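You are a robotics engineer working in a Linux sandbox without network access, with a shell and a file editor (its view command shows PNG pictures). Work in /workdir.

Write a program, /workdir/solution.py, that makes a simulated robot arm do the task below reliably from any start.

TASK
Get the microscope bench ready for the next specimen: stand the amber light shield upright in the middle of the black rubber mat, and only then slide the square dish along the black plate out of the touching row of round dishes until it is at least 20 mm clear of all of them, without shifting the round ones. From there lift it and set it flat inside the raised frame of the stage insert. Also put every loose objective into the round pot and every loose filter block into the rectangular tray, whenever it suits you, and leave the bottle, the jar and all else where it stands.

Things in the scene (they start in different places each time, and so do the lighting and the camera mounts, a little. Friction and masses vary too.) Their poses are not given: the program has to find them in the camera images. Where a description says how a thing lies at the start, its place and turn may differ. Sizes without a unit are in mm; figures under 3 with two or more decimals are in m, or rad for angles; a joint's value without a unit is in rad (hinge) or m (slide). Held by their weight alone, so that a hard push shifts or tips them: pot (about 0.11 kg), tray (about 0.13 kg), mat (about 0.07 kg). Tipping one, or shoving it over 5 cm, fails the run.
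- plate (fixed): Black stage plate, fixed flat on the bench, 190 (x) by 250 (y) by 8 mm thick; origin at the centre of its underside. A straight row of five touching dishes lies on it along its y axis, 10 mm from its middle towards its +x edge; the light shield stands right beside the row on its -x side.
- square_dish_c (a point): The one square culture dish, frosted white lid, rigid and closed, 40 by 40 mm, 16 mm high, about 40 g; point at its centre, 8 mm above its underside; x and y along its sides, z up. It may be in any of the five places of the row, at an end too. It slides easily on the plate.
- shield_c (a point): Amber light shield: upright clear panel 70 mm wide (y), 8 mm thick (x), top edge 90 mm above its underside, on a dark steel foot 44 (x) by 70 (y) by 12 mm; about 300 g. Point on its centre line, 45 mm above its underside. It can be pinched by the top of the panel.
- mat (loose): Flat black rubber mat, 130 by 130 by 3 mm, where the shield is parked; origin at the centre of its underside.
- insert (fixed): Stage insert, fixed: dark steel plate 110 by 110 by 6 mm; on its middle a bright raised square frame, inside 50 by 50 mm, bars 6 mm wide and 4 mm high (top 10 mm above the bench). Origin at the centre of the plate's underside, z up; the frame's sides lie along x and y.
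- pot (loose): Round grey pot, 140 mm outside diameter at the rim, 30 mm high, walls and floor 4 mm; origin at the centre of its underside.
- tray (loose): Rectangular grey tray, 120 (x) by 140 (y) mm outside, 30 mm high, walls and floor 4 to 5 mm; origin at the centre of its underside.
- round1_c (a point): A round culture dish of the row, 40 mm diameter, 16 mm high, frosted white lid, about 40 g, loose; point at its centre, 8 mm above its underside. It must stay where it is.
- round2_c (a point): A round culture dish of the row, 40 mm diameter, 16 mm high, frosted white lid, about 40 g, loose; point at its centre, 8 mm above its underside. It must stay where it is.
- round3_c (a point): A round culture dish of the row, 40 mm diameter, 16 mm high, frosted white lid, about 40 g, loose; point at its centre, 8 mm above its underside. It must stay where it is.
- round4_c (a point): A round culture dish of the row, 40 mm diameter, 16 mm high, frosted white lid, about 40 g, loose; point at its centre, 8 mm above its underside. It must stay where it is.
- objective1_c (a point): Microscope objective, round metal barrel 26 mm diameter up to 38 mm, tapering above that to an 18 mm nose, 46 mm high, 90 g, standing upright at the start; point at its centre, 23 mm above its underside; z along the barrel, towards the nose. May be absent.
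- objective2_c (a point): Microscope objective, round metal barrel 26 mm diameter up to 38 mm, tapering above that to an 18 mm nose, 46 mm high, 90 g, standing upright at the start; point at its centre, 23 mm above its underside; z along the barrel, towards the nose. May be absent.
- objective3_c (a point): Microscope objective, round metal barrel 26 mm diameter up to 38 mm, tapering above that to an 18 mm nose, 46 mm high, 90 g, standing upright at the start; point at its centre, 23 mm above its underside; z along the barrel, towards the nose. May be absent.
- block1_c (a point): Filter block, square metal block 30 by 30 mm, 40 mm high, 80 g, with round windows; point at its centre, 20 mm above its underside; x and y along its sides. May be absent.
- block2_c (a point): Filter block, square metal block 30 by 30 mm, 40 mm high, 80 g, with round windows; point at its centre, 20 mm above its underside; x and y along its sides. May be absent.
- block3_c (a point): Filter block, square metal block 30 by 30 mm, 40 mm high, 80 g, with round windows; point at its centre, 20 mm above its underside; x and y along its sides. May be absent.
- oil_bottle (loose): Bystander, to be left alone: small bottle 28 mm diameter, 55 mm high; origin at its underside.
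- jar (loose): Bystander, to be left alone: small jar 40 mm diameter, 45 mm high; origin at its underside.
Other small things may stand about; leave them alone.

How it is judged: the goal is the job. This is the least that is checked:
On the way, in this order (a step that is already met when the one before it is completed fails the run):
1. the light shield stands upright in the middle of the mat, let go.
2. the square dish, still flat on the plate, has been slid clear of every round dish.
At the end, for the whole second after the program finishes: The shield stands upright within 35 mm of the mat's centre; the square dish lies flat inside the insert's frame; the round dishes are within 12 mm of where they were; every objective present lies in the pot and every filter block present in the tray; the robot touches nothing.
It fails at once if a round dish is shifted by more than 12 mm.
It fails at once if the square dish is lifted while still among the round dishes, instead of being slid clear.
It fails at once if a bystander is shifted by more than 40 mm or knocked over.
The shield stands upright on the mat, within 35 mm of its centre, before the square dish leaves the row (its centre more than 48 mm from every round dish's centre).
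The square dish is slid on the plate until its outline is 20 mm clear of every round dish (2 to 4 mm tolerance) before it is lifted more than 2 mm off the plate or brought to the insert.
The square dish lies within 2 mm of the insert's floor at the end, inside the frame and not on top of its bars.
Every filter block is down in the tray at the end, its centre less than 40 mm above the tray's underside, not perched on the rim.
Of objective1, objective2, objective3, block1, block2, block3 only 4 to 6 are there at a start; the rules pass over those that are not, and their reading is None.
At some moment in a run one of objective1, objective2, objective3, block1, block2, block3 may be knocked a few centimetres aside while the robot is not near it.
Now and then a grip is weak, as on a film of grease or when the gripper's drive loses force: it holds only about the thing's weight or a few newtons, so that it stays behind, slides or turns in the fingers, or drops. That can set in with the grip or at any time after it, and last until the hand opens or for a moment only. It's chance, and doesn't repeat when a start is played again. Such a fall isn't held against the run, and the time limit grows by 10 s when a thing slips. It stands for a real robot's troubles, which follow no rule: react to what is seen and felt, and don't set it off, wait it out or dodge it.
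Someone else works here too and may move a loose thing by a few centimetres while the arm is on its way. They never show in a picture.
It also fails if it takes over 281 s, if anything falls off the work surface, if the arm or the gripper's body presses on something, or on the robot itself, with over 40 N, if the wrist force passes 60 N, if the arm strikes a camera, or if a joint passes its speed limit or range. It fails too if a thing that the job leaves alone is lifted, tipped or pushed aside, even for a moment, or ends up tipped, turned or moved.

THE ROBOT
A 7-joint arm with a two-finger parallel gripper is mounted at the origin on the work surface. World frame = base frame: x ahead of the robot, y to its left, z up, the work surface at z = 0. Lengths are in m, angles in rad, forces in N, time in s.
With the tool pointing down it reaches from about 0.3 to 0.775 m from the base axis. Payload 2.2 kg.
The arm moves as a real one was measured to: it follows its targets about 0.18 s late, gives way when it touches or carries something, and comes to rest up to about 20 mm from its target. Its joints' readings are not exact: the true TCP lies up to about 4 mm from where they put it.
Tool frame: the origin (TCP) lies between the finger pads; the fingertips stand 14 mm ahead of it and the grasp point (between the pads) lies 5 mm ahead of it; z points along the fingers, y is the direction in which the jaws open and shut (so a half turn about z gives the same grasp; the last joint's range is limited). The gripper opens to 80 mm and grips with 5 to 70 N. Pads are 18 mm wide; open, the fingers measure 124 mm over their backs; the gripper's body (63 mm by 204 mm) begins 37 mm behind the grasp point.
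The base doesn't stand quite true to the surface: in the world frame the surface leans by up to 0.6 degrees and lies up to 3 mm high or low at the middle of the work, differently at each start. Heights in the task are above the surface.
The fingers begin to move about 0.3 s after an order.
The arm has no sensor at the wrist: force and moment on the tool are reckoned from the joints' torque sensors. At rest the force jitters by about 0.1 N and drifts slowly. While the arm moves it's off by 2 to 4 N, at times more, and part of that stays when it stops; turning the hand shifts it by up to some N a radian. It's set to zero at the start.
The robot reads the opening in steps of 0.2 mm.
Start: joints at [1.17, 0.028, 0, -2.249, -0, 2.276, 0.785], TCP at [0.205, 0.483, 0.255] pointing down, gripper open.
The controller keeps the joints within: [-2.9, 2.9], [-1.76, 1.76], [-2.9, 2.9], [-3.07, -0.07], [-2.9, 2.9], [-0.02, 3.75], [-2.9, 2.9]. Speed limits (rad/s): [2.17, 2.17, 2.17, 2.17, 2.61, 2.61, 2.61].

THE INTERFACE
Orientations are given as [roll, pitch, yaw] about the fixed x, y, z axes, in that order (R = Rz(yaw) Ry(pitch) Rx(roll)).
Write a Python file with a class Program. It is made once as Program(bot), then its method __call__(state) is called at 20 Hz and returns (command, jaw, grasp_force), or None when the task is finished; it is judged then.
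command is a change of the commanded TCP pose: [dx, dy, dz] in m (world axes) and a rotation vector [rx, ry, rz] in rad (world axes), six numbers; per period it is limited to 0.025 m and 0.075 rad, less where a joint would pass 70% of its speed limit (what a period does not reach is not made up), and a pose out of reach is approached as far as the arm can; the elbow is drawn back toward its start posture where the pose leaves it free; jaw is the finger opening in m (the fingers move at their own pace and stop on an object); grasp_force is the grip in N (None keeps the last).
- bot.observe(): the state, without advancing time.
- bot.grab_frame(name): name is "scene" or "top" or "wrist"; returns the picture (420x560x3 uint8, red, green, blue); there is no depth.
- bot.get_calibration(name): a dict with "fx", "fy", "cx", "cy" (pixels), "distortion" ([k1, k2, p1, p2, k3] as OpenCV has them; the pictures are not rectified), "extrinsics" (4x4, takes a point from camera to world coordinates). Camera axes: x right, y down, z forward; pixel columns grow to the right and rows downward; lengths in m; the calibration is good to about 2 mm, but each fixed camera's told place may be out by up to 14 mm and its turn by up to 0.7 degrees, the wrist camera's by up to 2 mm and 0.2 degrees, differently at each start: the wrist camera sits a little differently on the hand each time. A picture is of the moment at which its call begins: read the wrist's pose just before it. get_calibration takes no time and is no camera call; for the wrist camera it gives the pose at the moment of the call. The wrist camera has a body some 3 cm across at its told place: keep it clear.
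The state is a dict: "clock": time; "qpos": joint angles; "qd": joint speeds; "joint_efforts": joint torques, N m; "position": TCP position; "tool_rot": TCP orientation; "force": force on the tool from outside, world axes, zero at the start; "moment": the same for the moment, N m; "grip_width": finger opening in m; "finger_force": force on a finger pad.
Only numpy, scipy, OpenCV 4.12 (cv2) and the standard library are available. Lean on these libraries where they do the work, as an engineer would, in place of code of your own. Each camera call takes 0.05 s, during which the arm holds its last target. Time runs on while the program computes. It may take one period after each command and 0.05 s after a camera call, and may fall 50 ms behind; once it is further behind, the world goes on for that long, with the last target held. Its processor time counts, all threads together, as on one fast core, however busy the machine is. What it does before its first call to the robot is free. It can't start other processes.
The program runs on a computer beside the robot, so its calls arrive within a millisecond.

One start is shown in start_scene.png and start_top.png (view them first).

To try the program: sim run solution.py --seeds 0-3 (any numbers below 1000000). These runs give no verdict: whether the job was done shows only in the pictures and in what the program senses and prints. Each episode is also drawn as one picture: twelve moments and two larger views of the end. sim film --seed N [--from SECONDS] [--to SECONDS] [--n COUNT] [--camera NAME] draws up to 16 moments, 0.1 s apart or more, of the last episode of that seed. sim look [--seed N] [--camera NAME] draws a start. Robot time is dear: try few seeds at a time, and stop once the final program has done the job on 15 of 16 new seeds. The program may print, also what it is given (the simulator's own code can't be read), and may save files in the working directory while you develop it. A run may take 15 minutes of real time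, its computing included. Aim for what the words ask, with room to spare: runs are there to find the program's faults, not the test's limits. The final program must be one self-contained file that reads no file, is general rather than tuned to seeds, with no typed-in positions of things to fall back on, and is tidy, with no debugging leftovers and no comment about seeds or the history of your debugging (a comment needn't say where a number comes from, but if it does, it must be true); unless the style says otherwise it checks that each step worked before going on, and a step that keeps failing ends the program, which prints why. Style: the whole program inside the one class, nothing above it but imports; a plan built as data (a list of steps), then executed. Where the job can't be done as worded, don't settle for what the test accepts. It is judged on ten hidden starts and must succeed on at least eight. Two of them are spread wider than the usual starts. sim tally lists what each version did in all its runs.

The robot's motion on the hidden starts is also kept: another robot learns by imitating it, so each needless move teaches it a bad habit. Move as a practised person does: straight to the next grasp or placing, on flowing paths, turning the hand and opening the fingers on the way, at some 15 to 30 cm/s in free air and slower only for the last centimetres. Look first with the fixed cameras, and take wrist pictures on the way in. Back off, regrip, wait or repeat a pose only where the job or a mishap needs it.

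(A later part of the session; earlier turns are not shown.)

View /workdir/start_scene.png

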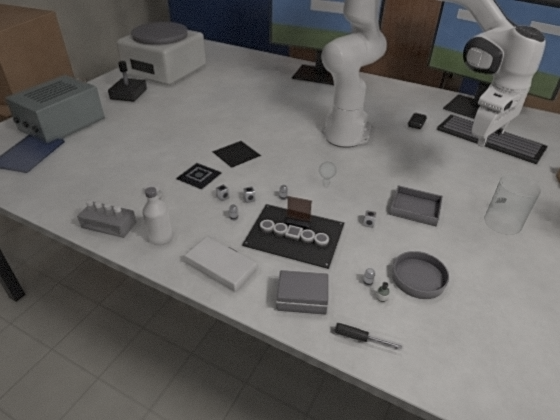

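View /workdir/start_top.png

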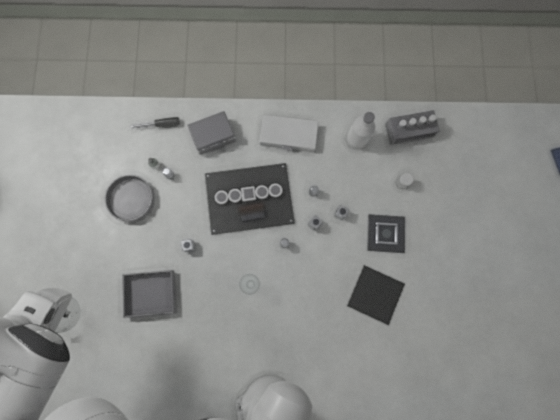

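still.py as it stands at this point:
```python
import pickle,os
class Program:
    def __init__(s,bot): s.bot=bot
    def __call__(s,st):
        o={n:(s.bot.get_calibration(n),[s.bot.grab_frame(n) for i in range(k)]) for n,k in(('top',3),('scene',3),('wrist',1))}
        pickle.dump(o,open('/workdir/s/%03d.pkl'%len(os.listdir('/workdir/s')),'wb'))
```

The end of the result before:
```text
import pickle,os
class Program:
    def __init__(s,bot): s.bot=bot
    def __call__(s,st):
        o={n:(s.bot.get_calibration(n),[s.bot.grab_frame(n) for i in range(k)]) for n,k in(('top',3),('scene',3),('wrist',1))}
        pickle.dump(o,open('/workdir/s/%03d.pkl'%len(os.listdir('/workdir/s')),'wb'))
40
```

```bash
cd /workdir && sed -i "s/len(os.listdir('\/workdir\/s'))/os.getpid()/; s#/workdir/s/%03d#/workdir/s2/%07d#" still.py && mkdir -p s2 && sim run still.py --seeds 109,200-267 | grep -c "ran"; python3 - <<'E'
import glob,shutil
for i,f in enumerate(sorted(glob.glob('/workdir/s2/*'))): shutil.copy(f,'/workdir/s/%03d.pkl'%(40+i))
print(i)
E
OMP_NUM_THREADS=1 python3 off.py 40 109 2>&1 | sed 's/0\.00//g'
```

```text
69
68
40 1.16 fla bot blo blo obj obj jar shield [-57.2   14.63   0.  ] 0 862
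41 1.21 fla bot blo blo blo jar obj obj obj shield [-64.79   4.04   0.  ] -3 888
42 1.18 fla bot blo blo jar obj obj shield [-51.62   8.99   0.  ] -6 846
43 1.33 fla bot blo blo obj obj jar shield [-67.36 -34.7    0.  ] 3 792
44 1.23 fla bot blo blo jar obj obj shield [-62.91  -1.44   0.  ] 6 868
45 1.24 fla bot blo blo blo jar obj obj shield [-63.31   1.44   0.  ] -6 827
46 1.23 bot blo obj obj obj jar shield [-50.39  -3.8    0.  ] -6 869
47 1.19 fla bot blo blo blo jar obj obj obj shield [-66.65   6.75   0.  ] 3 883
48 1.2 fla bot blo blo obj obj jar blo? shield [-49.46 -13.1    0.  ] -6 844
49 1.24 bot blo blo blo jar obj obj obj? shield [-60.92   4.16   0.  ] 6 794
50 1.18 fla bot blo blo obj obj obj jar shield [-54.94  11.63   0.  ] 6 750
51 1.25 fla bot blo blo blo obj obj obj shield [-51.12  14.97   0.  ] -6 791
52 1.18 fla bot blo blo jar obj obj obj shield [-64.67   4.95   0.  ] -11 845
53 1.18 fla bot blo blo jar obj obj obj? shield [-53.92 -13.87   0.  ] 3 845
54 1.15 fla bot blo blo obj jar obj? shield [-69.82 -22.97   0.  ] -9 929
55 1.19 fla bot blo blo blo obj jar shield [-64.52  13.76   0.  ] 6 830
56 1.18 fla bot blo blo blo jar obj obj obj shield [-63.39  22.26   0.  ] -11 864
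57 1.14 fla bot blo blo obj obj obj jar shield [-60.97 -19.59   0.  ] 3 831
58 1.19 fla bot blo blo blo jar obj obj obj shield [-58.33 -15.52   0.  ] 6 825
59 1.29 fla bot blo blo blo jar obj obj obj shield [-56.84   2.37   0.  ] -3 842
60 1.15 fla bot blo blo blo obj obj obj jar shield [-60.24 -16.49   0.  ] -6 888
61 1.19 fla bot blo blo blo obj obj obj jar shield [-57.15  -5.05   0.  ] 0 785
62 1.14 fla bot blo blo blo jar obj obj shield [-55.57  -6.73   0.  ] 3 836
63 1.18 fla bot blo blo obj obj jar shield [-67.11   0.76   0.  ] -11 802
64 1.31 fla bot blo blo blo jar obj obj shield [-57.29  12.53   0.  ] 0 864
65 1.24 fla bot blo blo blo jar obj obj obj shield [-58.77   8.9    0.  ] 0 816
66 1.22 fla bot blo blo blo jar obj shield [-54.39 -18.53   0.  ] 3 869
67 0.99 bot blo blo obj jar obj? shield [-55.39 -14.65   0.  ] 3 794
68 1.19 fla bot blo blo blo obj obj obj jar shield [-56.82 -18.35   0.  ] -3 901
69 0.99 fla bot blo blo blo obj jar shield [-57.01   8.48   0.  ] -6 764
70 1.06 fla bot blo blo jar obj obj obj shield [-62.15   0.98   0.  ] 3 767
71 1.15 fla bot blo blo blo obj obj jar shield [-58.2   16.05   0.  ] 6 883
72 1.25 fla bot blo blo obj obj obj jar shield [-58.95  -1.33   0.  ] 0 749
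73 1.07 fla bot blo blo obj obj jar shield [-57.24  -6.67   0.  ] -6 894
74 1.02 fla bot blo blo jar obj obj shield [-55.85  -5.11   0.  ] 0 842
75 1.15 fla bot blo blo blo jar obj obj shield [-54.29 -17.31   0.  ] -6 696
76 1.16 fla bot blo blo blo jar obj obj obj shield [-59.27  -9.6    0.  ] 0 860
77 1.18 fla bot blo blo obj obj jar shield [-67.98  -7.13   0.  ] 6 857
78 1.19 fla bot blo blo blo obj obj obj jar shield [-52.14  -8.06   0.  ] 3 837
79 1.23 fla bot blo blo blo jar obj obj obj shield [-52.2  -4.    0. ] -9 917
80 1.22 bot blo blo blo obj obj jar shield [-55.98  19.83   0.  ] -9 792
81 1.18 fla bot blo blo blo jar obj obj obj shield [-14.32 -16.52   0.  ] -3 876
82 1.09 fla bot blo blo blo jar obj shield [-57.45  13.83   0.  ] -9 814
83 1.13 fla bot blo blo jar obj obj obj shield [-56.05 -16.99   0.  ] -6 865
84 1.15 fla bot blo blo blo obj obj obj jar shield [-63.62 -15.9    0.  ] -9 829
85 1.14 fla bot blo blo jar obj obj shield [-62.46  31.95   0.  ] -11 763
86 1.17 bot blo blo blo obj obj obj jar shield [-59.47  -8.62   0.  ] -6 848
87 1.16 fla bot blo blo blo jar obj obj shield [-50.57  -5.19   0.  ] -9 699
88 1.17 fla bot blo blo blo jar obj shield [-54.69  10.09   0.  ] 0 855
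89 1.17 fla bot blo blo jar obj obj shield [-62.3  -16.79   0.  ] -3 821
90 1.08 fla bot blo blo blo jar obj obj shield [-58.37   9.82   0.  ] 0 851
91 1.0 fla bot blo blo jar obj obj obj shield [-54.12   0.71   0.  ] 3 699
92 1.13 fla bot blo blo obj obj jar shield [-65.85  -2.87   0.  ] -6 836
93 1.08 fla bot blo blo blo jar obj obj obj shield [-51.83   6.     0.  ] 3 771
94 1.14 fla bot blo blo blo obj obj obj jar shield [-52.46 -14.03   0.  ] 3 838
95 1.15 fla bot blo blo jar obj obj obj shield [-61.15 -12.58   0.  ] -3 825
96 1.12 fla bot blo blo blo jar obj obj shield [-53.9    2.09   0.  ] 9 777
97 1.12 fla bot blo blo blo jar obj obj obj shield [-65.69 -20.21   0.  ] 11 807
98 1.09 bot blo blo obj obj jar shield [-68.87 -11.68   0.  ] 0 891
99 1.14 fla bot blo blo jar obj obj shield [-53.17   0.79   0.  ] -6 896
100 1.16 fla bot blo blo blo jar obj obj obj? shield [-60.08  10.75   0.  ] 0 856
101 1.13 fla bot blo blo blo jar obj obj shield [-54.83  13.71   0.  ] -3 830
102 1.22 fla bot blo blo blo obj obj obj jar shield [-56.    -6.71   0.  ] -3 809
103 1.12 fla bot blo blo blo jar obj obj obj shield [-60.5  -2.8   0. ] 3 867
104 1.01 fla bot blo blo jar obj obj obj shield [-50.84 -18.07   0.  ] 0 865
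105 1.2 bot blo blo jar obj obj shield [-63.29 -26.28   0.  ] -9 793
106 1.17 fla bot blo blo jar obj obj shield [-58.44  -3.24   0.  ] 3 858
107 1.14 fla bot blo blo blo jar obj obj obj? shield [-48.51  12.52   0.  ] 3 910
108 1.06 fla bot blo blo blo jar obj shield [-52.86   8.02   0.  ] -3 861
```

View /workdir/o0.png

View /workdir/o1.png

View /workdir/o2.png

View /workdir/o3.png

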